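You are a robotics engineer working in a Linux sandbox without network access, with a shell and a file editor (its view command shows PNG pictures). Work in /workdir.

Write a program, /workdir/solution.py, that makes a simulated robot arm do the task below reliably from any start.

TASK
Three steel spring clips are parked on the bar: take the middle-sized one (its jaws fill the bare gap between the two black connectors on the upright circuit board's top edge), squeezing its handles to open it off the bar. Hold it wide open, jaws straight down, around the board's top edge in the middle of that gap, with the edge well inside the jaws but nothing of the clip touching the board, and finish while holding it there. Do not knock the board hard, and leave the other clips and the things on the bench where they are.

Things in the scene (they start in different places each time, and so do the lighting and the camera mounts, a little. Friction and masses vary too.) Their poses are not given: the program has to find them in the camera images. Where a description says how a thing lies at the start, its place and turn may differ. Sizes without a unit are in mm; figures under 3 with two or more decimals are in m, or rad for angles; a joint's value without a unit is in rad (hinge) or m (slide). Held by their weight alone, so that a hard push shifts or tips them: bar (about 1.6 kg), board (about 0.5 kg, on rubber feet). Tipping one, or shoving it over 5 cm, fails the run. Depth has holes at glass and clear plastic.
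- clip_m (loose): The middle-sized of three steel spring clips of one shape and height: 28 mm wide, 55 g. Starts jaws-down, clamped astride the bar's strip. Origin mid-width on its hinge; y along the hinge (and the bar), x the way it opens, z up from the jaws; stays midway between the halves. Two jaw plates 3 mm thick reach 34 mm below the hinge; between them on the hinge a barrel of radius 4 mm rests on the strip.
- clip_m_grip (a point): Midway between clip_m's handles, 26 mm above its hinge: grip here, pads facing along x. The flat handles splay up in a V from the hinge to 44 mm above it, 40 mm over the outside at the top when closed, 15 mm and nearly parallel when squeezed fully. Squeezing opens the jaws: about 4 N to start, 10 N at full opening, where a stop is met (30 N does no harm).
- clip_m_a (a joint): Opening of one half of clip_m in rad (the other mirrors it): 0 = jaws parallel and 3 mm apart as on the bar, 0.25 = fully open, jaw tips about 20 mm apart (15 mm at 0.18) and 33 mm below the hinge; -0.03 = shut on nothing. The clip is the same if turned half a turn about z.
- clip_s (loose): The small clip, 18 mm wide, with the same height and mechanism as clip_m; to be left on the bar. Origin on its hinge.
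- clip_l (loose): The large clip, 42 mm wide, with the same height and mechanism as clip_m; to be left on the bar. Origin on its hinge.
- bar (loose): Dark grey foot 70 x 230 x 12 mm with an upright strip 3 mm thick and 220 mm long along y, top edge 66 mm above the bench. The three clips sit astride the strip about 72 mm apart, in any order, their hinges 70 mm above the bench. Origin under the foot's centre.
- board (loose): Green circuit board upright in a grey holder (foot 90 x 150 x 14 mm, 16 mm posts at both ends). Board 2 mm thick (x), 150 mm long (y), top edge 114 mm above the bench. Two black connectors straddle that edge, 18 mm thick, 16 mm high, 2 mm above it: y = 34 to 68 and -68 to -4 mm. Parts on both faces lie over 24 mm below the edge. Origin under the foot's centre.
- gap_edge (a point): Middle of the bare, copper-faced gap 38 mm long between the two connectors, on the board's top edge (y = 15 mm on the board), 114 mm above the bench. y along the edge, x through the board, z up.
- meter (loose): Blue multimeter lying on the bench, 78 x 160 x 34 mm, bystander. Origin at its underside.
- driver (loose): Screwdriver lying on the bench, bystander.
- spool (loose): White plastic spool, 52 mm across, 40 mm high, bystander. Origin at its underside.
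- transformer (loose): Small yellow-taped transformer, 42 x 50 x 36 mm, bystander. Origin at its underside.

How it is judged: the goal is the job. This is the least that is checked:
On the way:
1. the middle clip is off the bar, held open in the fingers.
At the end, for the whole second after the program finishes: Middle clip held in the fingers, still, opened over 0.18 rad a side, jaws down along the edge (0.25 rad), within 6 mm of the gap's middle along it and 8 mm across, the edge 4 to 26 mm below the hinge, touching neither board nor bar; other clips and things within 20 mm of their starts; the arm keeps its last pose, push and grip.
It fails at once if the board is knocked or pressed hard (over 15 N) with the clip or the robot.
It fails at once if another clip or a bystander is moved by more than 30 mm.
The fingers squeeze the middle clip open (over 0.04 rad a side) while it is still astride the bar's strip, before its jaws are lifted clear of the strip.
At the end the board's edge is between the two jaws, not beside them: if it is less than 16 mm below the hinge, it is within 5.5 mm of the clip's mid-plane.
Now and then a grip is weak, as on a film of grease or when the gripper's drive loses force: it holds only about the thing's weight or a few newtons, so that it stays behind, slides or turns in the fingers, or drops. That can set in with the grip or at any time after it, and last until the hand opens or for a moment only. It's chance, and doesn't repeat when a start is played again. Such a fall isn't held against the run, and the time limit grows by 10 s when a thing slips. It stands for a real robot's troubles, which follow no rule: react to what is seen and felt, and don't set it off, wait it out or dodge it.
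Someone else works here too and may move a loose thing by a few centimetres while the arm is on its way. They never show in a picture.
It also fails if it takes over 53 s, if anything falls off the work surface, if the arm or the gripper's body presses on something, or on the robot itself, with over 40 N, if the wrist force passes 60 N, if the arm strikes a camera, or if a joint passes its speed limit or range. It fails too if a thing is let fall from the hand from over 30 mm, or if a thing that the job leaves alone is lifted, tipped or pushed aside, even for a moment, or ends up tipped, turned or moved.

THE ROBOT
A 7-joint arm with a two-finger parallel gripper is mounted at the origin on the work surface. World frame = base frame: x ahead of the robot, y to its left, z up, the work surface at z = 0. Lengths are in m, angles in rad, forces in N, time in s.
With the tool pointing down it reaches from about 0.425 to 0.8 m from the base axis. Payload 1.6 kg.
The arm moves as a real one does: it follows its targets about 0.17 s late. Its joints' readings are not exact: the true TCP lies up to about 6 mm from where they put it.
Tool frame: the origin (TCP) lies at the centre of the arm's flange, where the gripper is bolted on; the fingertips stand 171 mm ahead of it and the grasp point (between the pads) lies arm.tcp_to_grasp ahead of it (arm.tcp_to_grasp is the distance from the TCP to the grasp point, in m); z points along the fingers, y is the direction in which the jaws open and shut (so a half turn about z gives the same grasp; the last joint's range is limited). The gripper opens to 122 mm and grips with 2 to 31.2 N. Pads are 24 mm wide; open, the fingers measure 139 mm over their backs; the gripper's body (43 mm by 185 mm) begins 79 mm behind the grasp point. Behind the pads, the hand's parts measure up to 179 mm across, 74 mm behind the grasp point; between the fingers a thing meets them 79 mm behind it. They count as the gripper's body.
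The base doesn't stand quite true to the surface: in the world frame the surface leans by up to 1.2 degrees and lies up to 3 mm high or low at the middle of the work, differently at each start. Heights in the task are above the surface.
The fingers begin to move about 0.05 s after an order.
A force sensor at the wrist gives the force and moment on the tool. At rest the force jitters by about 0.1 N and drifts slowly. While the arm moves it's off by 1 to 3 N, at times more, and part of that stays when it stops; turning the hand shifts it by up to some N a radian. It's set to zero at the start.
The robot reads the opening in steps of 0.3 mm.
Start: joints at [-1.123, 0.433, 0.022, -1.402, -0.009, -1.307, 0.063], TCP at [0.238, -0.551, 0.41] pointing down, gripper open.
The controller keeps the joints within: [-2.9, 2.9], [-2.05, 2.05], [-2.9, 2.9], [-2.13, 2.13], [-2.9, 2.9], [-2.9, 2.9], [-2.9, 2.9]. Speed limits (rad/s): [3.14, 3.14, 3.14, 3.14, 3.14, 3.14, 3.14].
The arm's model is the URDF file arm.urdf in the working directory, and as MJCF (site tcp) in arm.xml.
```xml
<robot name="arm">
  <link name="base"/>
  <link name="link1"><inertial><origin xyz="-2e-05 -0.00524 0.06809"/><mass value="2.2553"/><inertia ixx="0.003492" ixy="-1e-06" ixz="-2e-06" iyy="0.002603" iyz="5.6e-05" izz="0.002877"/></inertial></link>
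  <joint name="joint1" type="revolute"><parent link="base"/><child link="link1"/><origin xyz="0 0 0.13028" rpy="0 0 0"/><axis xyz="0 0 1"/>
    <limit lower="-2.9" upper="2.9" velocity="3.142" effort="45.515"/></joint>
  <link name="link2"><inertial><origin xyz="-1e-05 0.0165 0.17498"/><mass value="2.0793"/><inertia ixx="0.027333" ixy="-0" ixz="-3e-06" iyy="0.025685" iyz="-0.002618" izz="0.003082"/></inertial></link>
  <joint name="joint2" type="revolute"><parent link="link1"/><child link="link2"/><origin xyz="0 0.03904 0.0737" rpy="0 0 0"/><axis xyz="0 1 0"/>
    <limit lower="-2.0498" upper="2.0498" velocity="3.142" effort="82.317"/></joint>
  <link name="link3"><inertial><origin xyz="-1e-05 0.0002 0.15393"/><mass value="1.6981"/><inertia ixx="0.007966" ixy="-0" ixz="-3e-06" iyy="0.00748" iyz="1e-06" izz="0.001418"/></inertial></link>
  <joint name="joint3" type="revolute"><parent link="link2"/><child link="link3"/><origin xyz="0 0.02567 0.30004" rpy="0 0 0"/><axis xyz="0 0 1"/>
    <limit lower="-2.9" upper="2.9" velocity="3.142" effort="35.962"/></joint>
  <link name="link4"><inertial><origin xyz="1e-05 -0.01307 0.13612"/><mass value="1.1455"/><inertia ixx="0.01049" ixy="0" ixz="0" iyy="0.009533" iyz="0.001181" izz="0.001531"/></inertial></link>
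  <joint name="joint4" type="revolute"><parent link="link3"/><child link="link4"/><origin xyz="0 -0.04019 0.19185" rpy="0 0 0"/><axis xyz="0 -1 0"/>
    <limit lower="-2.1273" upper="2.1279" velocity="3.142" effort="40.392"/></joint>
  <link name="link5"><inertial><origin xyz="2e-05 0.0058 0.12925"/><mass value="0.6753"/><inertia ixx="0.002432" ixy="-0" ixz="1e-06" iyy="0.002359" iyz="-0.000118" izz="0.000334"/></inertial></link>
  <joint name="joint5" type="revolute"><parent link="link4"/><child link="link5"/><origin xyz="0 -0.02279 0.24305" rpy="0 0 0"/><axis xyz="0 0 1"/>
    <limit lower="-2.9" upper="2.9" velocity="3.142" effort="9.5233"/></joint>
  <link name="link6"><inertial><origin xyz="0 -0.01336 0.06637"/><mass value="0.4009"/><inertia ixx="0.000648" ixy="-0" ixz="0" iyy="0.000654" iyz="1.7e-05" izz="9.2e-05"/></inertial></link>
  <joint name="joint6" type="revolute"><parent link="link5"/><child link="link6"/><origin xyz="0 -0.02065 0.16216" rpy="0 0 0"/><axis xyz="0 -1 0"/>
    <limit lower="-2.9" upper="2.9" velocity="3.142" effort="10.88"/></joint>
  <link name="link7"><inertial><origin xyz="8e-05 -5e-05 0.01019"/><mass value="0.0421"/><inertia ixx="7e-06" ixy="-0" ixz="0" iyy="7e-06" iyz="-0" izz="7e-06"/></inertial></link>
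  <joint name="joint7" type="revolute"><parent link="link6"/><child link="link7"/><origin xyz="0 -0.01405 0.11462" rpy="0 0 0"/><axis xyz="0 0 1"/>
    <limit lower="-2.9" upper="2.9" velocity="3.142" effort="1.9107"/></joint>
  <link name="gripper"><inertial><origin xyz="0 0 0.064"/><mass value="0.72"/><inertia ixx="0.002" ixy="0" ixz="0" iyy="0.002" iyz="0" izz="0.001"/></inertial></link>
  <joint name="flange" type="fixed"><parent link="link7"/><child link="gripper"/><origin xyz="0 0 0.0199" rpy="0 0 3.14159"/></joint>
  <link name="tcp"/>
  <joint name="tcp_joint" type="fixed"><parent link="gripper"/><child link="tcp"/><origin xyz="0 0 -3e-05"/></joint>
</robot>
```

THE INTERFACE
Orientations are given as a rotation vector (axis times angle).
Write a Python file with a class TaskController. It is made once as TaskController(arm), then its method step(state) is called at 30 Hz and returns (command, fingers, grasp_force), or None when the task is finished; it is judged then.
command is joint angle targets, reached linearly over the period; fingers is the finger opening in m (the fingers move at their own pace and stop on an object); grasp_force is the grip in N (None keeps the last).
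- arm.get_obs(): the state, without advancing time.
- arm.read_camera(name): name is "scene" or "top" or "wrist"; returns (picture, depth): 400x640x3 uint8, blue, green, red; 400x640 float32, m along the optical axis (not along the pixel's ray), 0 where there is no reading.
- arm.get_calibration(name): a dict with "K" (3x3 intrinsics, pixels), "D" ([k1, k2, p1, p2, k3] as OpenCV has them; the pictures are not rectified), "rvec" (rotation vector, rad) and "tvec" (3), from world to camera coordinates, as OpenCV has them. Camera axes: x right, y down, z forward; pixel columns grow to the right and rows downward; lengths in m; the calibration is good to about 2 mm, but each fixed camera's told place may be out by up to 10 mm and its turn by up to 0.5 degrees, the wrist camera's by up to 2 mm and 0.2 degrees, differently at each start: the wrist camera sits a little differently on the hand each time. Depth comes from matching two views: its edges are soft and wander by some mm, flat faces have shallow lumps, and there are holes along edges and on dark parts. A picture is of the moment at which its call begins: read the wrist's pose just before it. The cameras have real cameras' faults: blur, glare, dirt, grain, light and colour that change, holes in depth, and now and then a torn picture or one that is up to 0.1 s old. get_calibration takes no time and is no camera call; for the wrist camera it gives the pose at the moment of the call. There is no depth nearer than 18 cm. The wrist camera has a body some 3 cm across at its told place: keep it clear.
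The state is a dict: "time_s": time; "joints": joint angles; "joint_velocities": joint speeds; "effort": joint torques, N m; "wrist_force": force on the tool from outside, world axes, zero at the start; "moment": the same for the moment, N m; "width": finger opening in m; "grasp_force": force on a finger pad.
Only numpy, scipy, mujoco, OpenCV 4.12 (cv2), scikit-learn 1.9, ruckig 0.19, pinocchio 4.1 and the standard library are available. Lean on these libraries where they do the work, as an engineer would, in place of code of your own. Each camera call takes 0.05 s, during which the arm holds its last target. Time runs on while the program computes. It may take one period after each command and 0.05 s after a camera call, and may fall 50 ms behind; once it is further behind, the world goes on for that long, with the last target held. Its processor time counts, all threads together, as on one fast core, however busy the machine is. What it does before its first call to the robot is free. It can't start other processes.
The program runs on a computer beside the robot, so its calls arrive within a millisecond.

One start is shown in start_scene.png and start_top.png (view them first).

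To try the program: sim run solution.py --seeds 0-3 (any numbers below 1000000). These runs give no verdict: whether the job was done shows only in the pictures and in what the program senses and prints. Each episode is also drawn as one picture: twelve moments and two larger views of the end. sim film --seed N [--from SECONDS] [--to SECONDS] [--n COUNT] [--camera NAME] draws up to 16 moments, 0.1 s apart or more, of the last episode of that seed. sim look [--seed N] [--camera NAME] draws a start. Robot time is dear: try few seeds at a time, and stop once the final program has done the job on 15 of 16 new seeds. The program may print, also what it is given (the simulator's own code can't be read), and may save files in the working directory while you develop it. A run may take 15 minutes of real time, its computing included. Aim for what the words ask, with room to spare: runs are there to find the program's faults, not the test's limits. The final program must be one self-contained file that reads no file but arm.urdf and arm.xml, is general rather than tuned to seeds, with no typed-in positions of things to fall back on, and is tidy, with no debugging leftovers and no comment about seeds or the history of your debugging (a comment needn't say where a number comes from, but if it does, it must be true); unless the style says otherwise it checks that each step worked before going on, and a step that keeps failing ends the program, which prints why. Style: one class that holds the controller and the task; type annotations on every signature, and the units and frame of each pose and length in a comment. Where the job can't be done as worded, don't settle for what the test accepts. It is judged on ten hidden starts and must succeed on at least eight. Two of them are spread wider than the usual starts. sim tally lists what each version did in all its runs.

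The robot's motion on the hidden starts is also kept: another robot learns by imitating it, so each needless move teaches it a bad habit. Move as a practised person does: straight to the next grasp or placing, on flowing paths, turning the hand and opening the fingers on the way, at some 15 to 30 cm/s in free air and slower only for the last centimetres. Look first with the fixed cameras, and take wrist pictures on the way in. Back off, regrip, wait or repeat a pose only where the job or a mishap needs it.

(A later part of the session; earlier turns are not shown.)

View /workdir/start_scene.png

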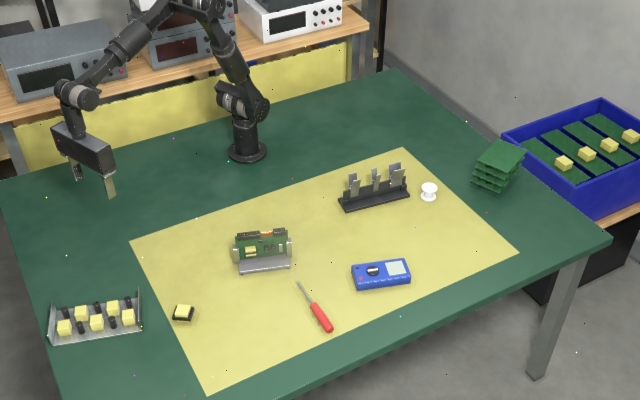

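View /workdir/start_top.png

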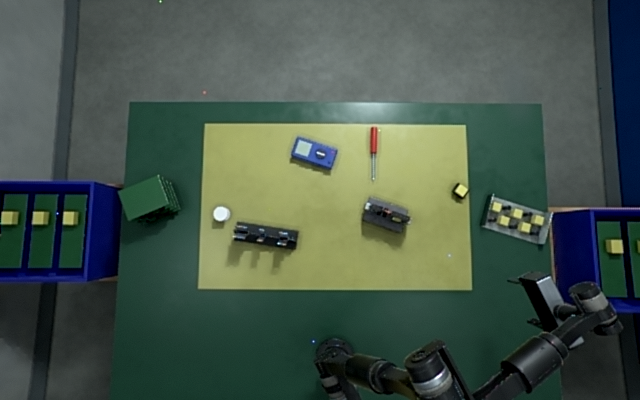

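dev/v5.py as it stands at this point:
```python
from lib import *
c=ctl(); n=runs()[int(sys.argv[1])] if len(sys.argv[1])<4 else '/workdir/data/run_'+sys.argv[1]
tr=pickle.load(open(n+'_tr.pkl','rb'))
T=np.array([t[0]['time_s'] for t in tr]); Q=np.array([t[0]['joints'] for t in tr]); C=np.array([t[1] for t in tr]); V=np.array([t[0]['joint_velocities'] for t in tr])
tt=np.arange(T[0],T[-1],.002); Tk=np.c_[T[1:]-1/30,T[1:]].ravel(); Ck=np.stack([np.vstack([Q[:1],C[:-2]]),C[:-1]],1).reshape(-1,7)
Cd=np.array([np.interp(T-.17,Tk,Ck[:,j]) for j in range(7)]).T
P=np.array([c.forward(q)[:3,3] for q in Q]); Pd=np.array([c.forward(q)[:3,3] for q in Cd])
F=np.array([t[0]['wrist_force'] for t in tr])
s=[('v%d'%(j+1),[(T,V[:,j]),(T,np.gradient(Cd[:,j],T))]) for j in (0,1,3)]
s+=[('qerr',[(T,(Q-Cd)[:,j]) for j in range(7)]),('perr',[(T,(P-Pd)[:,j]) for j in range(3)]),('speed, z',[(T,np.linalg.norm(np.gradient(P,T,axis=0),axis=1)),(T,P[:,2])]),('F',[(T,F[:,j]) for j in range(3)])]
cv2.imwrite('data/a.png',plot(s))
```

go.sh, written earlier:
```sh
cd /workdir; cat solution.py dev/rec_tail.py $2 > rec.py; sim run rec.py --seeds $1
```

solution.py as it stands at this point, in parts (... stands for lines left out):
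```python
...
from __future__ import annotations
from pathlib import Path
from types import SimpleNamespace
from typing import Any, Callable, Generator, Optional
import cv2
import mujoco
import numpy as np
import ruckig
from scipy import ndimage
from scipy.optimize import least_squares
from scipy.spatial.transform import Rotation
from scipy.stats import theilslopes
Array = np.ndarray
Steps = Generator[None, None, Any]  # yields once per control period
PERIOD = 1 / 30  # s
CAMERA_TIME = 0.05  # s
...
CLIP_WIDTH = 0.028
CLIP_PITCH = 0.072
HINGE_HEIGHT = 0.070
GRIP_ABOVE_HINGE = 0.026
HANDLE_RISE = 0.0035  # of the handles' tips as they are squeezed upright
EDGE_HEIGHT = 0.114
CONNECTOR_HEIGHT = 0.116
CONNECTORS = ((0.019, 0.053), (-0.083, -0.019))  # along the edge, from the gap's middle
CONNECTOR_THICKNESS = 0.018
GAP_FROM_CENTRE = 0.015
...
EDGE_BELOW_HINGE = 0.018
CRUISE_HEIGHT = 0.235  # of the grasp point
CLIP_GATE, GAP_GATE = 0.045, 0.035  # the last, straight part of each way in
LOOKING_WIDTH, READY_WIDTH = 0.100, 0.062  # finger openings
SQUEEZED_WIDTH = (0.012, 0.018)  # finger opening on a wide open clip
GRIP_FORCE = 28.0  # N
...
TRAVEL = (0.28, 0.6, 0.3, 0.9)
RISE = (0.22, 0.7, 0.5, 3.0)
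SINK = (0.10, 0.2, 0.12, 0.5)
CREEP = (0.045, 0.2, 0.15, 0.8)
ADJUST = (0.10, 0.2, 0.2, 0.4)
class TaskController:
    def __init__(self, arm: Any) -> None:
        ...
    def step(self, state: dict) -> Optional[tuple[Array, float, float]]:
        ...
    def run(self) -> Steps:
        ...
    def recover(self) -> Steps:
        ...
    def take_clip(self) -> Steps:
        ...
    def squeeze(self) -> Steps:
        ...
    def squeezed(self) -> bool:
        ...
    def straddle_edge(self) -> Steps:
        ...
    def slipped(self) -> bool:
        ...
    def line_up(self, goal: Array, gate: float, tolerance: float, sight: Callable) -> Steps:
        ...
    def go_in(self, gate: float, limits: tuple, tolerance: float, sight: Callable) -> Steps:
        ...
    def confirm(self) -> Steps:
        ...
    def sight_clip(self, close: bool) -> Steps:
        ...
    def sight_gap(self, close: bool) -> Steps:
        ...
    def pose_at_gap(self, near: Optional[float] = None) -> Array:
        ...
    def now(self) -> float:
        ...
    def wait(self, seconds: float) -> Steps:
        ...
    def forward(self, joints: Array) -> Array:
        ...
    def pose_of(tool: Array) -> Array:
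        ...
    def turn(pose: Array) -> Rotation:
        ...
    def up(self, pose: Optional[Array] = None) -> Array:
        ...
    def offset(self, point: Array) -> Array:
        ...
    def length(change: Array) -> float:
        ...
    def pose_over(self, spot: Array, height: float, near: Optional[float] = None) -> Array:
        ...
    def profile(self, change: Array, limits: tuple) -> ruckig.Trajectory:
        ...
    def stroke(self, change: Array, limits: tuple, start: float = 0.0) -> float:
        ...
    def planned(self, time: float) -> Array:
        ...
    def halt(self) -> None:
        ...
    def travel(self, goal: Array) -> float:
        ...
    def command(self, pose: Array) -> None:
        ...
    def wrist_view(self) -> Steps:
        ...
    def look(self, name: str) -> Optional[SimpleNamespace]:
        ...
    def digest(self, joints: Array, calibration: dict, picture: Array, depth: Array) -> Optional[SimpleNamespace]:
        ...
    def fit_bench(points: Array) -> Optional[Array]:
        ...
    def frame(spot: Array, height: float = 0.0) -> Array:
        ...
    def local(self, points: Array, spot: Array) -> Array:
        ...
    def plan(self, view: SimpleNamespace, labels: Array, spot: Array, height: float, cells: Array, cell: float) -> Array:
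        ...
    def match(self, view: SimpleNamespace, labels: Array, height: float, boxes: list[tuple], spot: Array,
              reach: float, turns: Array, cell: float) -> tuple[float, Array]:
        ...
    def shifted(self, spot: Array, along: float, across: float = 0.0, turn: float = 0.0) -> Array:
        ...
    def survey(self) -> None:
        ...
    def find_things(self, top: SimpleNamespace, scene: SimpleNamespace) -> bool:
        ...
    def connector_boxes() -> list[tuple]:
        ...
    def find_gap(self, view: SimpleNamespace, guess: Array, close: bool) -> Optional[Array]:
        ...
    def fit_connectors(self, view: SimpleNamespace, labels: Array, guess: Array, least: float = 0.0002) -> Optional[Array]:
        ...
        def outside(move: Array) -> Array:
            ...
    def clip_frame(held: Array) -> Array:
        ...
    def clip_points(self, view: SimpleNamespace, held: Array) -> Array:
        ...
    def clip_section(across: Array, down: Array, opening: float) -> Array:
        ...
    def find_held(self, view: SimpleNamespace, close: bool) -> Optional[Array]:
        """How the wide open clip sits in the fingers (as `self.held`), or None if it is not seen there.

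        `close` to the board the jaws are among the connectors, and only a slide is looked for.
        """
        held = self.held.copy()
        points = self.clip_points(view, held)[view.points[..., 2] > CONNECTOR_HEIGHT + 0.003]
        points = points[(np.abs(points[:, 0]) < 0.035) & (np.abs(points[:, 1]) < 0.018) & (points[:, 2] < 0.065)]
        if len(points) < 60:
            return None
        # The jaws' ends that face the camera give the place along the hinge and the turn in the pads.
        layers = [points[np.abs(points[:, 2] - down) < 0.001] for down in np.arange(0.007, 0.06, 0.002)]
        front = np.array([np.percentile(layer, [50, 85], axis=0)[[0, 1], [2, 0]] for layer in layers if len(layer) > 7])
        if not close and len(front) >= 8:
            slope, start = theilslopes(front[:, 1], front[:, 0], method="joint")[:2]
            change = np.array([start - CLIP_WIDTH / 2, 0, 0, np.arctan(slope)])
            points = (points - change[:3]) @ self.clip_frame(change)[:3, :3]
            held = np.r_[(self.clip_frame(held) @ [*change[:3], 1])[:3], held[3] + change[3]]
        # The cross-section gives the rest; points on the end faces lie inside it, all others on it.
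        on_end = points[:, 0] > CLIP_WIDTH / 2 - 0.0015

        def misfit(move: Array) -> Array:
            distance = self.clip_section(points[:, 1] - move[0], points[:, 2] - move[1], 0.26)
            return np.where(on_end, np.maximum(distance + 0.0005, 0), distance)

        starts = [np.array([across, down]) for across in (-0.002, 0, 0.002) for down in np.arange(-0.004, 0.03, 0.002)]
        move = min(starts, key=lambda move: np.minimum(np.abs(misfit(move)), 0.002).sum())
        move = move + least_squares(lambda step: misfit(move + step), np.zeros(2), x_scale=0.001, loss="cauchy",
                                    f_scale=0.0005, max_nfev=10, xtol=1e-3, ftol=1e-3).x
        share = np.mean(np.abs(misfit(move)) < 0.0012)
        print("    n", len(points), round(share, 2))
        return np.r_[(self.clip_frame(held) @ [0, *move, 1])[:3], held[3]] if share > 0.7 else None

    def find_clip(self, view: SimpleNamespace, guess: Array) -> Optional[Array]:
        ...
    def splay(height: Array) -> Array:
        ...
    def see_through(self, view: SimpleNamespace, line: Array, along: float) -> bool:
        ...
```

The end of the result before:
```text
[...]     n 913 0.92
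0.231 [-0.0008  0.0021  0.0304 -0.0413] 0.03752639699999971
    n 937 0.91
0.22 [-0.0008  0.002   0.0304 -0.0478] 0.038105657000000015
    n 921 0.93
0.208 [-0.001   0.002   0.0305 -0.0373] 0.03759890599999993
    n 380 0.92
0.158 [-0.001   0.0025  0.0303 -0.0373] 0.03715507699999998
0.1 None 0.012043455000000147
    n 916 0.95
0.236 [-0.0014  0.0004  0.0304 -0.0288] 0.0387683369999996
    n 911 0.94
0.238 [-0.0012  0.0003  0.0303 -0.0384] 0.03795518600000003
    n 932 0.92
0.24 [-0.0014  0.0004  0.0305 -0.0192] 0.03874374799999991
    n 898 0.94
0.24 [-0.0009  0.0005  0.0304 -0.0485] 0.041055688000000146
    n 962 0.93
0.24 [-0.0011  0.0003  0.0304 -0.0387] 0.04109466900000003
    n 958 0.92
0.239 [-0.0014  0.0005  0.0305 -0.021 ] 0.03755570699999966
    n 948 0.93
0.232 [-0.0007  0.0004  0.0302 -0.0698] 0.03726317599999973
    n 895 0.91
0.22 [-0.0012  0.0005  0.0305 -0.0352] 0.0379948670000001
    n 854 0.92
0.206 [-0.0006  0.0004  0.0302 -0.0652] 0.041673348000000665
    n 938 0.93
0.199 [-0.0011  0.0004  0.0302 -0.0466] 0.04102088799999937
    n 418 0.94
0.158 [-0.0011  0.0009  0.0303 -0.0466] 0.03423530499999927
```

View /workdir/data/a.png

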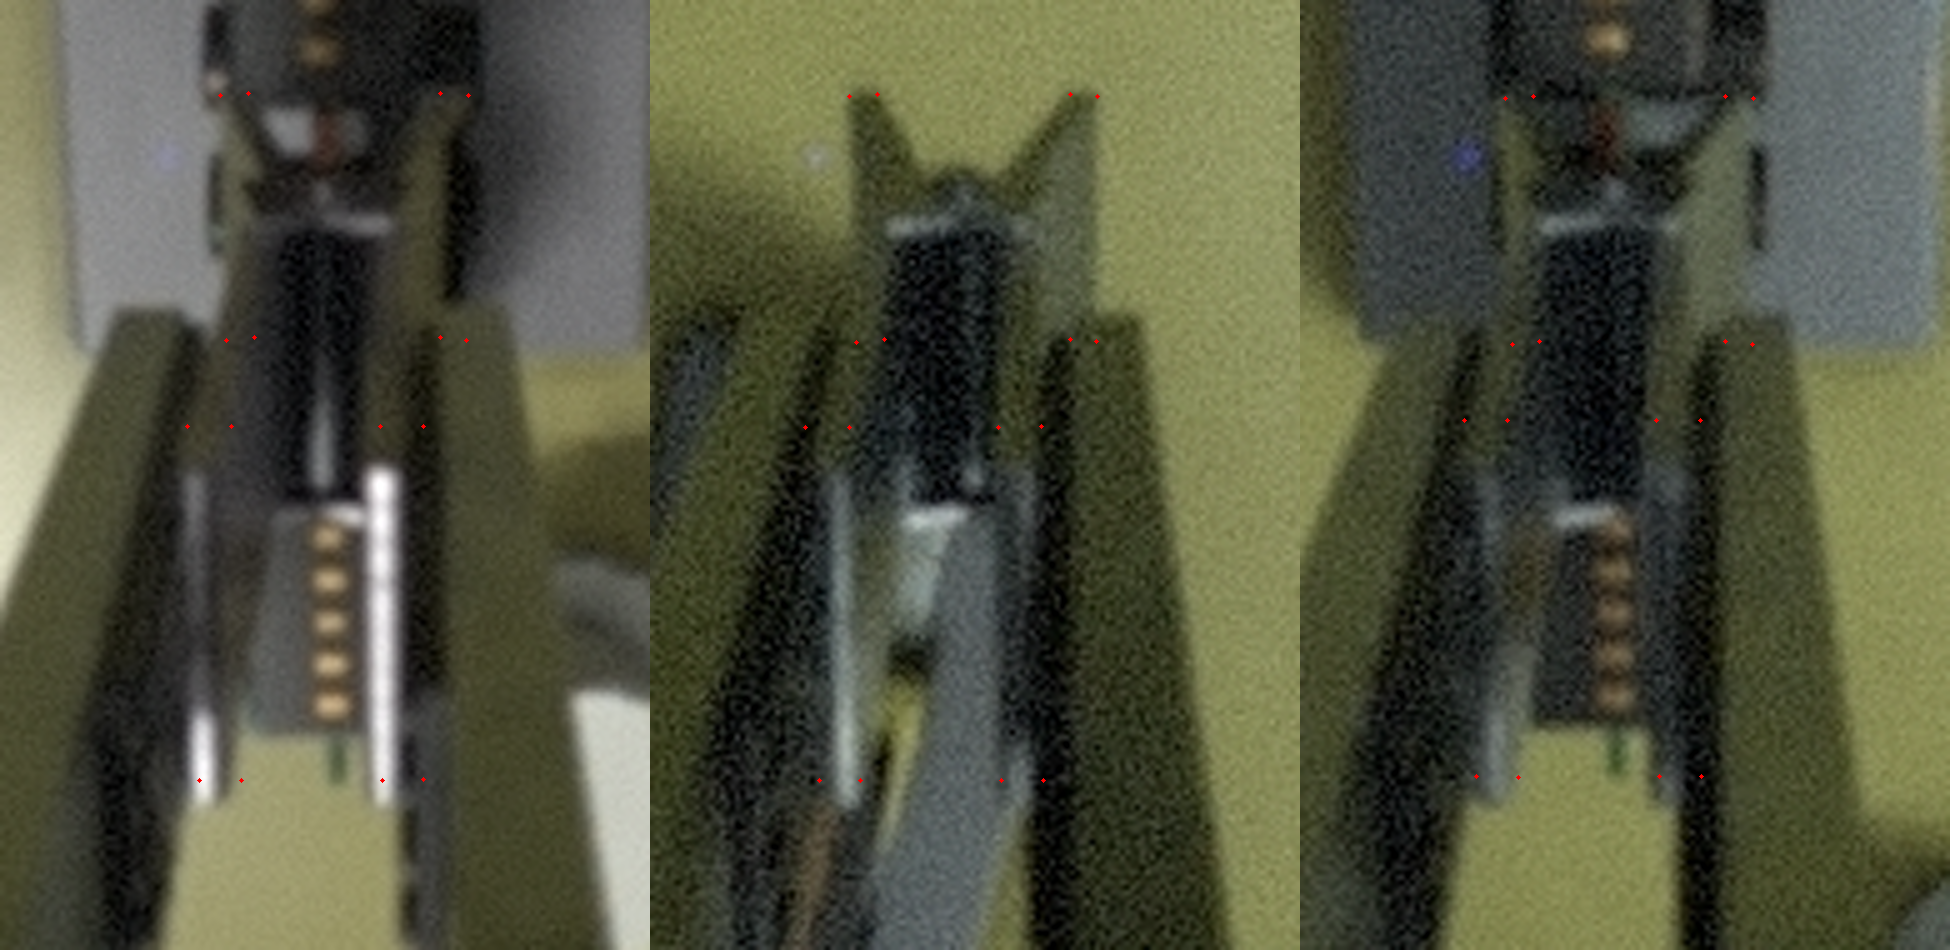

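```bash
cd /workdir; sed -i 's/np.arange(0.007, 0.06, 0.002)/np.arange(0.011, 0.06, 0.002)/' solution.py; bash dev/go.sh 1,2 | cut -c1-170; python3 dev/v5.py -1
```

View /workdir/data/a.png

```text
seed 1: ran (12.4 s)
  peaks (forces smoothed over 0.04 s; joint_speed as a share of its limit): {'wrist_N': 11.56, 'joint_speed': 0.26}
  printed:
    [(0.002000051084905863, array([ 0.5788, -0.163 ,  2.05  ])), (0.0019517913460731506, array([0.5923, 0.2455, 1.46  ]))]
    [0.3483 0.7242 0.9275] [ 0.5788 -0.163   2.05  ] [0.594  0.2604 1.46  ]
    2.53 -0.60 [ 0.5843 -0.1837  0.0968 -1.0867 -0.0022  0.0188] [-49.9418 -25.171   68.7872] [-25.9211  -5.4033  47.3621]
    2.65 -0.49 [ 0.5845 -0.1833  0.0968 -1.087  -0.0022  0.0189] [-34.301   -7.0823  57.8313] [-16.4862   5.1232  35.92  ]
    2.77 -0.37 [ 0.5847 -0.1828  0.0969 -1.0876 -0.0019  0.0192] [-23.0492   2.3626  45.177 ] [-9.7036 12.1422 25.375 ]
    2.88 -0.25 [ 0.5846 -0.1826  0.0969 -1.0885 -0.0021  0.019 ] [-14.3422   9.8     32.8427] [-5.4229 15.0685 16.6117]
    3.00 -0.14 [ 0.5847 -0.1828  0.0969 -1.0866 -0.0019  0.0193] [-8.6487 13.6357 22.4541] [-3.1633 14.1954  9.8753]
    3.12 -0.02 [ 0.5849 -0.1828  0.0969 -1.086  -0.0018  0.0193] [-5.2355 13.1759 14.3526] [-2.638  10.1195  4.839 ]
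    3.23 0.10 [ 0.5848 -0.1827  0.097  -1.0852 -0.002   0.0192] [-2.8775 11.6011  8.6009] [-1.8899  6.3701  1.6886]
    3.35 0.21 [ 0.5848 -0.1834  0.0958 -1.0843 -0.0021  0.0199] [-1.5205  9.7167  4.3337] [-1.0348  3.319   0.1013]
    3.47 0.33 [ 0.5849 -0.1828  0.097  -1.0863 -0.0019  0.0193] [-1.4807  6.6769  1.1362] [-0.3243  1.3197 -0.2384]
    3.58 0.45 [ 0.585  -0.183   0.097  -1.0873 -0.0021  0.0193] [-1.3668  3.5808 -0.2643] [-0.0537  0.2906 -0.0938]
    3.70 in [ 0.5849 -0.1828  0.097  -1.0874 -0.0015  0.0194] [-0.8236  0.6207 44.7729] [ 0.5 -0.2 -0.2]
    3.82 in [ 0.5848 -0.1828  0.0969 -1.0892 -0.0018  0.0195] [-0.8992 -1.9592 44.8683] [ 0.4  0.2 -0.2]
    3.93 in [ 0.5849 -0.1829  0.0969 -1.0883 -0.002   0.0193] [-1.4603 -3.751  44.5432] [ 0.1 -0.5  0.1]
    4.05 in [ 0.5849 -0.1828  0.097  -1.0865 -0.0019  0.0193] [-0.3526 -2.5716 43.6898] [0.1 0.1 0.1]
    4.17 in [ 0.585  -0.1828  0.097  -1.0873 -0.0017  0.0193] [ 1.5046 -2.7556 41.8716] [ 0.5 -0.2  0.5]
    4.28 in [ 0.585  -0.1829  0.097  -1.0893 -0.002   0.0193] [ 2.124  -2.4055 36.7371] [ 0.5 -0.6  0.1]
    4.40 in [ 0.5848 -0.1827  0.0969 -1.087  -0.0017  0.0194] [ 0.9292 -1.1033 29.5856] [ 0.2 -0.2  0.4]
    4.52 in [ 0.5847 -0.183   0.097  -1.0857 -0.002   0.0193] [ 0.4919 -0.3303 22.2616] [ 0.3 -0.3  0.1]
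    4.63 in None [ 0.2514  0.1345 15.3195] [ 0.5 -0.4  0.5]
    4.75 in None [0.1556 0.2838 9.4326] [ 0.4 -0.6 -0.1]
    4.87 in None [0.1253 0.3138 5.0251] [ 0.4 -0.1  0.2]
    4.98 in None [0.1236 0.3566 2.171 ] [ 0.2 -0.4  0.3]
    5.10 in None [0.1504 0.3448 0.7905] [ 0.2 -0.4  0.4]
    5.22 in None [0.1867 0.3379 0.3123] [ 0.3 -0.3  0.5]
        n 893 0.94
        held [-0.0006  0.0001  0.0299 -0.0394]
        n 892 0.92
        gap 596 0.0 [-0.0002 -0.0068 -0.0903] [0.6049 0.2484 1.4897]
        held [-0.0007  0.0002  0.0302 -0.0298]
        n 892 0.91
        gap 915 0.0 [-0.0002 -0.0017 -0.0297] [0.6066 0.248  1.46  ]
        held [-0.0011  0.0001  0.0303 -0.0167]
    8.30 -0.50 [ 0.6093  0.2469  0.1622 -1.6816 -0.0024  0.0171] [-15.4218 -29.0091  39.2492] [-11.8398  -6.3661  31.5173]
        n 864 0.91
        gap 959 0.0 [ 0.0003 -0.0006 -0.0144] [0.6073 0.2483 1.4456]
        held [-0.0013  0.0003  0.0305  0.0012]
    8.42 -0.38 [ 0.6101  0.2473  0.1624 -1.696  -0.0026  0.0171] [-16.2316 -12.7059  36.8327] [-12.7413   3.8106  26.3196]
        n 902 0.93
        gap 960 0.0 [0.0001 0.0009 0.0141] [0.6064 0.2485 1.4597]
        held [-0.0011  0.0001  0.0303 -0.0096]
    8.53 -0.26 [ 0.6089  0.2476  0.1623 -1.6819 -0.0028  0.0169] [-16.4289  -0.1105  32.8225] [-12.225    9.5853  20.2376]
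        n 897 0.92
        gap 999 0.0 [0.0001 0.0004 0.005 ] [0.606  0.2486 1.4647]
        held [-0.001   0.0001  0.0302 -0.0209]
    8.65 -0.15 [ 0.6086  0.2478  0.1622 -1.6769 -0.0032  0.0168] [-14.7197   7.2385  26.2328] [-10.8821  11.079   13.9833]
        n 906 0.92
        gap 852 0.0 [-0.0001 -0.0006 -0.0117] [0.6066 0.2485 1.453 ]
        held [-0.0007 -0.      0.03   -0.038 ]
    8.77 -0.03 [ 0.609   0.2476  0.162  -1.6886 -0.003   0.0166] [-12.504   10.1884  19.1545] [-8.5892  9.5749  8.3543]
        n 905 0.93
        gap 959 0.0 [-0.0001  0.0003  0.0079] [0.6063 0.2485 1.461 ]
        held [-0.0014  0.0002  0.0304  0.006 ]
    8.88 0.09 [ 0.609   0.2476  0.1624 -1.6806 -0.0032  0.0169] [-8.5448 10.561  13.8096] [-5.1543  6.3307  4.1352]
        n 832 0.94
        gap 969 0.0 [ 0.0004 -0.0008 -0.0153] [0.6071 0.2488 1.4457]
        held [-0.0013  0.0002  0.0305  0.0014]
    9.00 0.20 [ 0.6097  0.248   0.1626 -1.6959 -0.003   0.0167] [-5.5024 10.3103  9.3252] [-2.7507  3.6181  1.4247]
        n 897 0.94
        gap 947 0.0013513513513513514 [ 0.0013 -0.0009  0.0048] [0.6077 0.246  1.4505]
        held [-0.001   0.0002  0.0304 -0.0049]
        n 890 0.94
        gap 960 0.0006666666666666666 [0.0023 0.0011 0.0051] [0.6068 0.2484 1.4556]
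        held [-0.0009  0.0001  0.0303 -0.0172]
        n 955 0.94
        gap 936 0.0 [ 0.0002 -0.0003 -0.0045] [0.6071 0.2485 1.4511]
        held [-0.0011  0.0003  0.0304 -0.0035]
    9.35 0.55 [ 0.6099  0.2477  0.1624 -1.6905 -0.0027  0.0168] [-1.3542  1.3502  0.624 ] [-0.8026  0.0998 -0.1278]
        n 914 0.94
        gap 945 0.0 [-0.0002  0.0005  0.0114] [0.6066 0.2483 1.4625]
        held [-0.0011  0.0003  0.0304 -0.0035]
    9.47 in [ 0.6094  0.2475  0.1624 -1.6791 -0.0025  0.0167] [-0.8594  0.4765 35.246 ] [-0.2 -0.1 -0.1]
        n 907 0.93
        gap 948 0.0 [ 0.0001 -0.0003 -0.0073] [0.6069 0.2484 1.4552]
        held [-0.0011  0.0002  0.0303 -0.0035]
    9.58 in [ 0.6096  0.2477  0.1622 -1.6864 -0.0028  0.0168] [-0.6933  0.1758 35.0469] [-0.2 -0.3 -0. ]
        n 901 0.95
        gap 989 0.0012944983818770227 [-0.     -0.0002 -0.0014] [0.6071 0.2484 1.4538]
        held [-0.0011  0.0002  0.0304 -0.0035]
    9.70 in [ 0.6098  0.2476  0.1619 -1.6878 -0.0027  0.017 ] [-0.5235  0.187  34.3516] [-0.  -0.4  0.2]
        n 954 0.94
        gap 912 0.0007017543859649122 [-0.0001  0.0003  0.0058] [0.6068 0.2483 1.4596]
        held [-0.0011  0.0002  0.0304 -0.0035]
    9.82 in [ 0.6094  0.2475  0.1625 -1.682  -0.0027  0.0168] [-0.2425  0.1548 32.1454] [-0.2 -0.3  0.6]
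        n 897 0.94
        gap 932 0.0013736263736263737 [-0.0001  0.0001  0.0059] [0.6066 0.2482 1.4655]
        held [-0.0011  0.0002  0.0305 -0.0035]
    9.93 in [ 0.6094  0.2474  0.1625 -1.6761 -0.0025  0.0169] [-0.1193  0.112  28.2203] [-0.2 -0.5  0. ]
        n 888 0.95
        gap 916 0.0 [ 0.0006  0.0002 -0.0034] [0.6065 0.2489 1.4621]
        held [-0.0011  0.0002  0.0304 -0.0035]
    10.05 in [ 0.6093  0.248   0.1624 -1.6795 -0.0024  0.0169] [-0.1094  0.0971 23.3305] [ 0.1 -0.3 -0.3]
        n 793 0.98
        gap 858 0.0 [-0.0001 -0.0002 -0.0056] [0.6067 0.2488 1.4565]
        held [-0.0011  0.0001  0.0303 -0.0035]
    10.17 in [ 0.6094  0.2479  0.1623 -1.6851 -0.0023  0.0169] [-0.0731  0.0601 18.2222] [-0.  -0.5  0.2]
        n 783 0.97
        gap 897 0.0 [-0.     -0.0002 -0.0013] [0.6069 0.2487 1.4552]
        held [-0.0011  0.0001  0.0303 -0.0035]
    10.28 in [ 0.6096  0.2479  0.1623 -1.6864 -0.0023  0.0167] [-0.073   0.0849 13.0095] [-0.  -0.6  0.4]
        n 566 0.97
        gap 920 0.0 [ 0.0002 -0.     -0.0035] [0.607  0.249  1.4517]
        held [-0.0011  0.0003  0.0302 -0.0035]
    10.40 in [ 0.6098  0.2481  0.1622 -1.6899 -0.0021  0.017 ] [-0.0702  0.0487  8.0051] [ 0.  -0.7  0.2]
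        n 564 0.95
        gap 943 0.0 [-0.0002  0.0002  0.0054] [0.6067 0.2488 1.4571]
        held [-0.0011  0.0004  0.0303 -0.0035]
    10.52 in [ 0.6097  0.248   0.1623 -1.6845 -0.0023  0.0168] [-0.0785  0.0289  3.9011] [ 0.1 -0.3  0. ]
        n 481 0.95
        gap 911 0.0 [0.0016 0.0003 0.0054] [0.6066 0.2504 1.4624]
        held [-0.0011  0.0005  0.0304 -0.0035]
    10.63 in [ 0.6096  0.2495  0.1624 -1.6792 -0.0023  0.0168] [-0.0659  0.0512  1.4371] [ 0.1 -0.1 -0.1]
        n 378 0.93
        gap 842 0.0 [ 0.     -0.0001 -0.0015] [0.6068 0.2504 1.4609]
        held [-0.0011  0.0002  0.0305 -0.0035]
    10.75 in [ 0.6095  0.2496  0.1625 -1.6807 -0.0024  0.0167] [-0.0174  0.0875  0.4859] [ 0.  -0.3  0. ]
        n 456 0.95
        gap 824 0.0 [ 0.     -0.0004 -0.0099] [0.6072 0.2504 1.451 ]
        held [-0.0011  0.0005  0.0302 -0.0035]
    10.87 in [ 0.6102  0.2495  0.1623 -1.6906 -0.0022  0.0167] [0.0212 0.0844 0.2116] [ 0.1 -0.3 -0. ]
        n 454 0.93
        gap 781 0.0 [0.0001 0.0005 0.0101] [0.6067 0.2505 1.4611]
        held [-0.0011  0.0005  0.0304 -0.0035]
    10.98 end [0.0303 1.8747 0.0206] True [-0.0011  0.0005  0.0304 -0.0035]
        n 452 0.94
        gap 805 0.0 [ 0.     -0.0003 -0.0046] [0.607  0.2505 1.4565]
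        held [-0.0011  0.0004  0.0302 -0.0035]
    11.10 end [ 0.2294  1.8607 -0.1842] True [-0.0011  0.0004  0.0302 -0.0035]
    Holding the clip open around the edge at 11.1 s.
    /workdir/data/run_17067956
seed 2: ran (13.25 s)
  peaks (forces smoothed over 0.04 s; joint_speed as a share of its limit): {'wrist_N': 14.25, 'joint_speed': 0.3}; upsets: ['board was moved 19 mm at 8.7 s']
  printed:
    [(0.0019088900880888104, array([0.5931, 0.1619, 1.1   ])), (0.0019335519755259156, array([ 0.5625, -0.0916,  1.07  ]))]
    [0.7064 0.2714 1.0222] [0.5605 0.0977 1.1   ] [ 0.5697 -0.0784  1.07  ]
    3.50 -0.37 [ 0.5504  0.0925  0.0966 -2.0356  0.0131 -0.0003] [ -8.2178 -20.4454  55.2144] [ 4.5362 -4.3844 35.8168]
    3.62 -0.25 [ 0.5505  0.0928  0.0967 -2.0344  0.0132 -0.0005] [-2.2931 -9.1677 44.3182] [ 7.1904  0.9197 26.4924]
    3.73 -0.14 [ 0.5507  0.0928  0.0967 -2.0337  0.0131 -0.0004] [ 3.0556 -2.2098 33.7844] [ 7.9257  3.0388 18.5893]
    3.85 -0.02 [ 0.5507  0.0929  0.0967 -2.0317  0.013  -0.0004] [ 6.7224  1.7317 25.0408] [ 6.9104  3.0169 11.9121]
    3.97 0.10 [ 0.5506  0.0929  0.0967 -2.0316  0.013  -0.0005] [ 9.7076  3.3196 18.8415] [4.9467 2.1628 6.5657]
    4.08 0.21 [ 0.5506  0.0929  0.0967 -2.0338  0.0131 -0.0005] [ 7.4477  2.7395 11.4848] [2.8233 1.2327 2.7854]
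    4.20 0.33 [ 0.5505  0.0928  0.0967 -2.0339  0.013  -0.0007] [4.8354 2.1849 6.1124] [1.0827 0.472  0.7482]
    4.32 0.45 [ 0.5505  0.0927  0.0967 -2.0323  0.0129 -0.0005] [2.5107 1.5852 2.7307] [0.1978 0.0861 0.0919]
    4.43 in [ 0.5505  0.0924  0.0967 -2.0322  0.0129 -0.0006] [ 1.0395  1.1963 45.9948] [-0.1 -0.1  0.2]
    4.55 in [ 0.5504  0.0924  0.0965 -2.0329  0.0133 -0.0005] [ 0.3216  1.135  45.1991] [-0.1  0.4  0.4]
    4.67 in [ 0.5504  0.0924  0.0967 -2.0325  0.0131 -0.0004] [ 0.0819  1.0431 44.7499] [0.1 0.  0.5]
    4.78 in [ 0.5505  0.0925  0.0967 -2.033   0.013  -0.0006] [ 0.0405  0.9674 43.3004] [ 0.2 -0.1  0.6]
    4.90 in [ 0.5505  0.0925  0.0967 -2.0327  0.0131 -0.0005] [-0.0099  1.0109 40.0682] [-0.1  0.2 -0. ]
    5.02 in [ 0.5507  0.0925  0.0967 -2.0323  0.0132 -0.0006] [-0.0618  0.6408 35.0385] [-0.7 -0.3 -0. ]
    5.13 in [ 0.5507  0.0927  0.0967 -2.0312  0.0132 -0.0006] [-0.0531  0.3542 28.7162] [-0.2 -0.1 -0.5]
    5.25 in None [-0.0902  0.1893 21.8118] [-0.4 -0.1 -0.5]
    5.37 in None [-0.0494  0.0195 15.0994] [-0.3  0.1 -0.5]
    5.48 in None [-0.0504 -0.0612  9.3208] [-0.6  0.3  0.2]
    5.60 in None [-0.0122 -0.1205  4.9723] [-0.7 -0.1 -0. ]
    5.72 in None [ 0.0102 -0.1707  2.156 ] [-0.3 -0.3 -0.2]
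    5.83 in None [ 0.0703 -0.1621  0.7911] [-0.4 -0.1  0.4]
    5.95 in None [ 0.0976 -0.1793  0.287 ] [-0.4 -0.2  0.3]
        n 984 0.92
        gap 1001 0.0 [-0.0014  0.0005 -0.0004] [ 0.5613 -0.0845  1.0696]
        held [-0.0018  0.0015  0.0302 -0.0244]
        n 973 0.92
        gap 1327 0.0 [ 0.0003 -0.      0.0013] [ 0.5614 -0.0842  1.0708]
        held [-0.0015  0.0015  0.0301 -0.0486]
    7.98 -0.61 [ 0.5616 -0.0891  0.1603 -2.0708  0.0132  0.0001] [ 0.1107 72.2094 41.1088] [ 4.1816 43.0958 35.4368]
        n 956 0.93
        gap 1496 0.0 [-0.0008  0.001  -0.0051] [ 0.5617 -0.0899  1.0657]
        held [-0.002   0.0014  0.0304 -0.0105]
        n 976 0.92
        gap 1427 0.0 [0.0005 0.0023 0.0044] [ 0.562  -0.0848  1.0701]
        held [-0.0015  0.0014  0.0302 -0.0474]
        n 972 0.91
        gap 1248 0.0 [-0.0003 -0.0001 -0.0012] [ 0.5618 -0.0851  1.0689]
        held [-0.0018  0.0016  0.0303 -0.0172]
    8.33 -0.26 [ 0.5623 -0.0898  0.1605 -2.0727  0.0132  0.0005] [ 5.5126 23.6146 30.9836] [ 6.1222 10.5827 20.9549]
        n 963 0.93
        gap 1071 0.0 [ 0.0005 -0.0002  0.0013] [ 0.5623 -0.0847  1.0702]
        held [-0.0016  0.0013  0.0302 -0.0329]
    8.45 -0.15 [ 0.5624 -0.0895  0.1604 -2.0714  0.0132  0.0003] [ 7.6171 13.9144 26.4379] [ 4.7338  5.9406 14.6622]
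        n 965 0.93
        gap 1074 0.0 [ 0.     -0.0005 -0.0082] [ 0.5627 -0.085   1.0621]
        held [-0.0013  0.0015  0.0301 -0.0518]
    8.57 -0.03 [ 0.5629 -0.0898  0.1602 -2.0795  0.0134  0.0003] [ 6.7256  8.1829 20.5658] [2.0405 3.6464 8.9335]
        n 957 0.93
        gap 1051 0.0 [ 0.     -0.0004 -0.0021] [ 0.5631 -0.0851  1.06  ]
        held [-0.0018  0.0015  0.0305 -0.017 ]
    8.68 0.09 [ 0.5634 -0.0898  0.1606 -2.0816  0.0134  0.0004] [ 4.263   5.2146 13.4916] [0.4452 1.829  4.492 ]
        n 969 0.93
        gap 1103 0.0 [0.0003 0.0022 0.0069] [ 0.5787 -0.0936  1.0669]
        held [-0.0017  0.0014  0.0304 -0.0266]
        n 954 0.93
        gap 1114 0.0 [-0.      0.     -0.0006] [ 0.5787 -0.0936  1.0662]
        held [-0.0014  0.0014  0.0301 -0.0427]
    8.92 0.32 [ 0.5789 -0.0984  0.1602 -2.0754  0.0133  0.0002] [-15.4791  12.182    3.847 ] [-16.5708   8.7172   0.2247]
        n 974 0.93
        gap 1113 0.0 [-0.0001  0.0001  0.0001] [ 0.5785 -0.0936  1.0663]
        held [-0.0019  0.0016  0.0302 -0.0209]
    9.03 0.44 [ 0.5789 -0.0986  0.1602 -2.0753  0.0134  0.0002] [-15.5958  13.3497   1.4695] [-16.4645   8.6328  -0.0762]
        n 947 0.93
        gap 1093 0.0 [-0.0002 -0.0003 -0.0015] [ 0.5787 -0.094   1.0648]
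        held [-0.0017  0.0014  0.0302 -0.0358]
    9.15 0.55 [ 0.5788 -0.0988  0.1603 -2.0768  0.0131  0.0004] [-16.0828  10.5507   0.5037] [-15.9761   8.3767  -0.0781]
        n 949 0.93
        gap 1105 0.0 [ 0.0006 -0.0001 -0.0001] [ 0.579  -0.0934  1.0648]
        held [-0.0014  0.0013  0.0301 -0.0488]
    9.27 0.67 [ 0.5791 -0.0982  0.1602 -2.0768  0.0134  0.0002] [-16.0293   9.8162   0.0112] [-14.4916   7.5983  -0.0713]
        n 944 0.94
        gap 1098 0.0 [-0.0003  0.     -0.0007] [ 0.5789 -0.0937  1.064 ]
        held [-0.0017  0.0015  0.0302 -0.038 ]
    9.38 0.79 [ 0.579  -0.0986  0.1602 -2.0776  0.0134  0.0002] [-16.2579   8.4987  -1.1825] [-11.8727   6.2252  -0.0586]
        n 948 0.93
        gap 1089 0.0 [-0.0006 -0.0001 -0.001 ] [ 0.5787 -0.0942  1.063 ]
        held [-0.0012  0.0015  0.0301 -0.0508]
    9.50 0.90 [ 0.5795 -0.099   0.1595 -2.0786  0.0137  0.0034] [-16.0968   7.3795  -2.4207] [-8.6284  4.524  -0.0709]
        n 964 0.92
        gap 1082 0.0 [ 0.0005 -0.0001  0.002 ] [ 0.579  -0.0938  1.065 ]
        held [-0.0013  0.0015  0.03   -0.0579]
    9.62 1.02 [ 0.5792 -0.0987  0.1601 -2.0766  0.0133  0.0003] [-13.1877   5.693   -1.4464] [-5.3246  2.7918 -0.0259]
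        n 966 0.93
        gap 1066 0.0 [-0.0003  0.0003  0.0043] [ 0.5786 -0.0939  1.0693]
        held [-0.0023  0.0015  0.0303 -0.0051]
    9.73 1.14 [ 0.5789 -0.0989  0.1604 -2.0723  0.0132  0.0004] [-8.1278  3.7887 -0.8112] [-2.5179  1.3202 -0.0127]
        n 974 0.94
        gap 1054 0.0 [-0.0001 -0.0005 -0.0052] [ 0.579  -0.0942  1.0642]
        held [-0.0021  0.0014  0.0305 -0.0054]
    9.85 1.25 [ 0.5792 -0.099   0.1606 -2.0774  0.013   0.0004] [-3.577   2.0626 -0.4567] [-0.7583  0.3976 -0.0037]
        n 980 0.92
        gap 1050 0.0 [ 0.0001 -0.      0.0012] [ 0.579  -0.0942  1.0653]
        held [-0.0012  0.0014  0.03   -0.0573]
    9.97 1.37 [ 0.5793 -0.0989  0.1601 -2.0762  0.0132  0.0003] [-1.6479  0.9622 -0.2917] [-0.096   0.0503 -0.0005]
        n 977 0.94
        gap 1069 0.0 [ 0.0004 -0.0003 -0.0045] [ 0.5795 -0.0939  1.0609]
        held [-0.0012  0.0016  0.03   -0.0573]
    10.08 in [ 0.5799 -0.0988  0.1601 -2.0807  0.0133  0.0003] [-0.5061  0.4246 34.8197] [-0.   0.4  0.4]
        n 960 0.94
        gap 1049 0.0 [-0.0001  0.0003  0.0067] [ 0.5792 -0.0939  1.0676]
        held [-0.0012  0.0015  0.03   -0.0573]
    10.20 in [ 0.5795 -0.0986  0.1601 -2.074   0.0132  0.0005] [-0.0749  0.2069 34.8562] [0.1 0.2 0.1]
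        n 955 0.93
        gap 1056 0.0006060606060606061 [ 0.0001 -0.      0.0007] [ 0.5793 -0.0938  1.0682]
        held [-0.0012  0.0015  0.03   -0.0573]
    10.32 in [ 0.5796 -0.0985  0.16   -2.0734  0.0132  0.0004] [-0.0739  0.1143 34.401 ] [0.1 0.1 0. ]
        n 956 0.94
        gap 1044 0.0 [ 0.0005 -0.0012 -0.002 ] [ 0.5806 -0.0939  1.0662]
        held [-0.0012  0.0014  0.0299 -0.0573]
    10.43 in [ 0.5806 -0.0987  0.1593 -2.0754  0.013  -0.0015] [ 1.1638 -0.0177 33.3252] [-0.2  0.5  0.3]
        n 954 0.92
        gap 1059 0.0 [-0.0009  0.0015  0.0024] [ 0.5788 -0.094   1.0686]
        held [-0.0012  0.0013  0.0301 -0.0573]
    10.55 in [ 0.579  -0.0987  0.1602 -2.073   0.0134  0.0004] [ 2.9208 -0.2431 30.6217] [-0.   0.3  0.8]
        n 946 0.95
        gap 1055 0.0 [ 0.0005 -0.0001  0.0027] [ 0.5791 -0.0936  1.0713]
        held [-0.0012  0.0014  0.0301 -0.0573]
    10.67 in [ 0.5793 -0.0983  0.1602 -2.0703  0.0131  0.0005] [ 1.5434 -0.1366 24.6673] [ 0.3  0.4 -0. ]
        n 922 0.96
        gap 1032 0.0 [-0.0003 -0.0006 -0.0072] [ 0.5795 -0.0942  1.0641]
        held [-0.0012  0.0013  0.0301 -0.0573]
    10.78 in [ 0.5797 -0.0989  0.1602 -2.0775  0.0132  0.0006] [ 0.83   -0.083  18.9388] [0.1 0.5 0.2]
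        n 860 0.95
        gap 1071 0.0 [-0.0001  0.0006  0.0023] [ 0.579  -0.094   1.0664]
        held [-0.0012  0.0015  0.03   -0.0573]
    10.90 in [ 0.5793 -0.0988  0.1601 -2.0752  0.0132  0.0004] [ 0.4169 -0.1743 13.3843] [-0.1 -0.1  0.4]
        n 703 0.96
        gap 1039 0.0 [ 0.0003 -0.0003  0.    ] [ 0.5794 -0.0939  1.0664]
        held [-0.0012  0.0014  0.0299 -0.0573]
    11.02 in [ 0.5795 -0.0986  0.16   -2.0752  0.0133  0.0001] [ 0.2181 -0.1937  8.1817] [0.2 0.5 0.2]
        n 587 0.93
        gap 1046 0.0 [ 0.0001 -0.0002 -0.0031] [ 0.5796 -0.0939  1.0633]
        held [-0.0012  0.0016  0.0302 -0.0573]
    11.13 in [ 0.58   -0.0988  0.1602 -2.0783  0.0132  0.0004] [ 0.0807 -0.1504  3.9976] [0.1 0.3 0.5]
        n 530 0.95
        gap 1034 0.0 [ 0.0002 -0.0001 -0.0029] [ 0.5797 -0.0938  1.0604]
        held [-0.0012  0.0019  0.03   -0.0573]
    11.25 in [ 0.5804 -0.0988  0.16   -2.0812  0.0133  0.0002] [ 0.0078 -0.2687  1.5029] [0.2 0.5 0.6]
        n 507 0.93
        gap 974 0.0 [0.0015 0.0004 0.0092] [ 0.5801 -0.0923  1.0696]
        held [-0.0012  0.0019  0.03   -0.0573]
    11.37 in [ 0.5807 -0.0973  0.1601 -2.072   0.0133  0.0001] [ 0.0309 -0.2977  0.5065] [0.  0.4 0.7]
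        n 504 0.94
        gap 957 0.0 [ 0.     -0.0001 -0.0007] [ 0.5802 -0.0923  1.0689]
        held [-0.0012  0.0021  0.0299 -0.0573]
    11.48 in [ 0.581  -0.0974  0.1599 -2.0726  0.0133  0.0003] [ 0.0441 -0.2627  0.221 ] [0.1 0.5 0.6]
        n 490 0.93
        gap 938 0.0 [ 0.     -0.0004 -0.0082] [ 0.5805 -0.0925  1.0608]
        held [-0.0012  0.0019  0.03   -0.0573]
    11.60 end [ 2.2007  1.147  -0.4055] True [-0.0012  0.0019  0.03   -0.0573]
        n 503 0.93
        gap 941 0.0 [0.     0.0002 0.0007] [ 0.5804 -0.0924  1.0615]
        held [-0.0012  0.0021  0.0299 -0.0573]
    11.72 end [ 2.2264  1.1006 -0.4104] True [-0.0012  0.0021  0.0299 -0.0573]
        n 488 0.95
        gap 924 0.0 [0.     0.0005 0.0127] [ 0.58   -0.0922  1.0741]
        held [-0.0012  0.0021  0.0299 -0.0573]
    11.83 end [ 1.85    1.3212 -0.3516] True [-0.0012  0.0021  0.0299 -0.0573]
        n 499 0.93
        gap 952 0.0 [ 0.      0.0002 -0.0012] [ 0.5798 -0.0921  1.0729]
        held [-0.0012  0.0021  0.03   -0.0573]
    11.95 end [ 1.7303  1.4514 -0.3041] True [-0.0012  0.0021  0.03   -0.0573]
    Holding the clip open around the edge at 11.9 s.
    /workdir/data/run_17097156
seed 1 drawn, picture: /workdir/pics/film_14_1.png
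seed 2 drawn, picture: /workdir/pics/film_14_2.png
2 run
```

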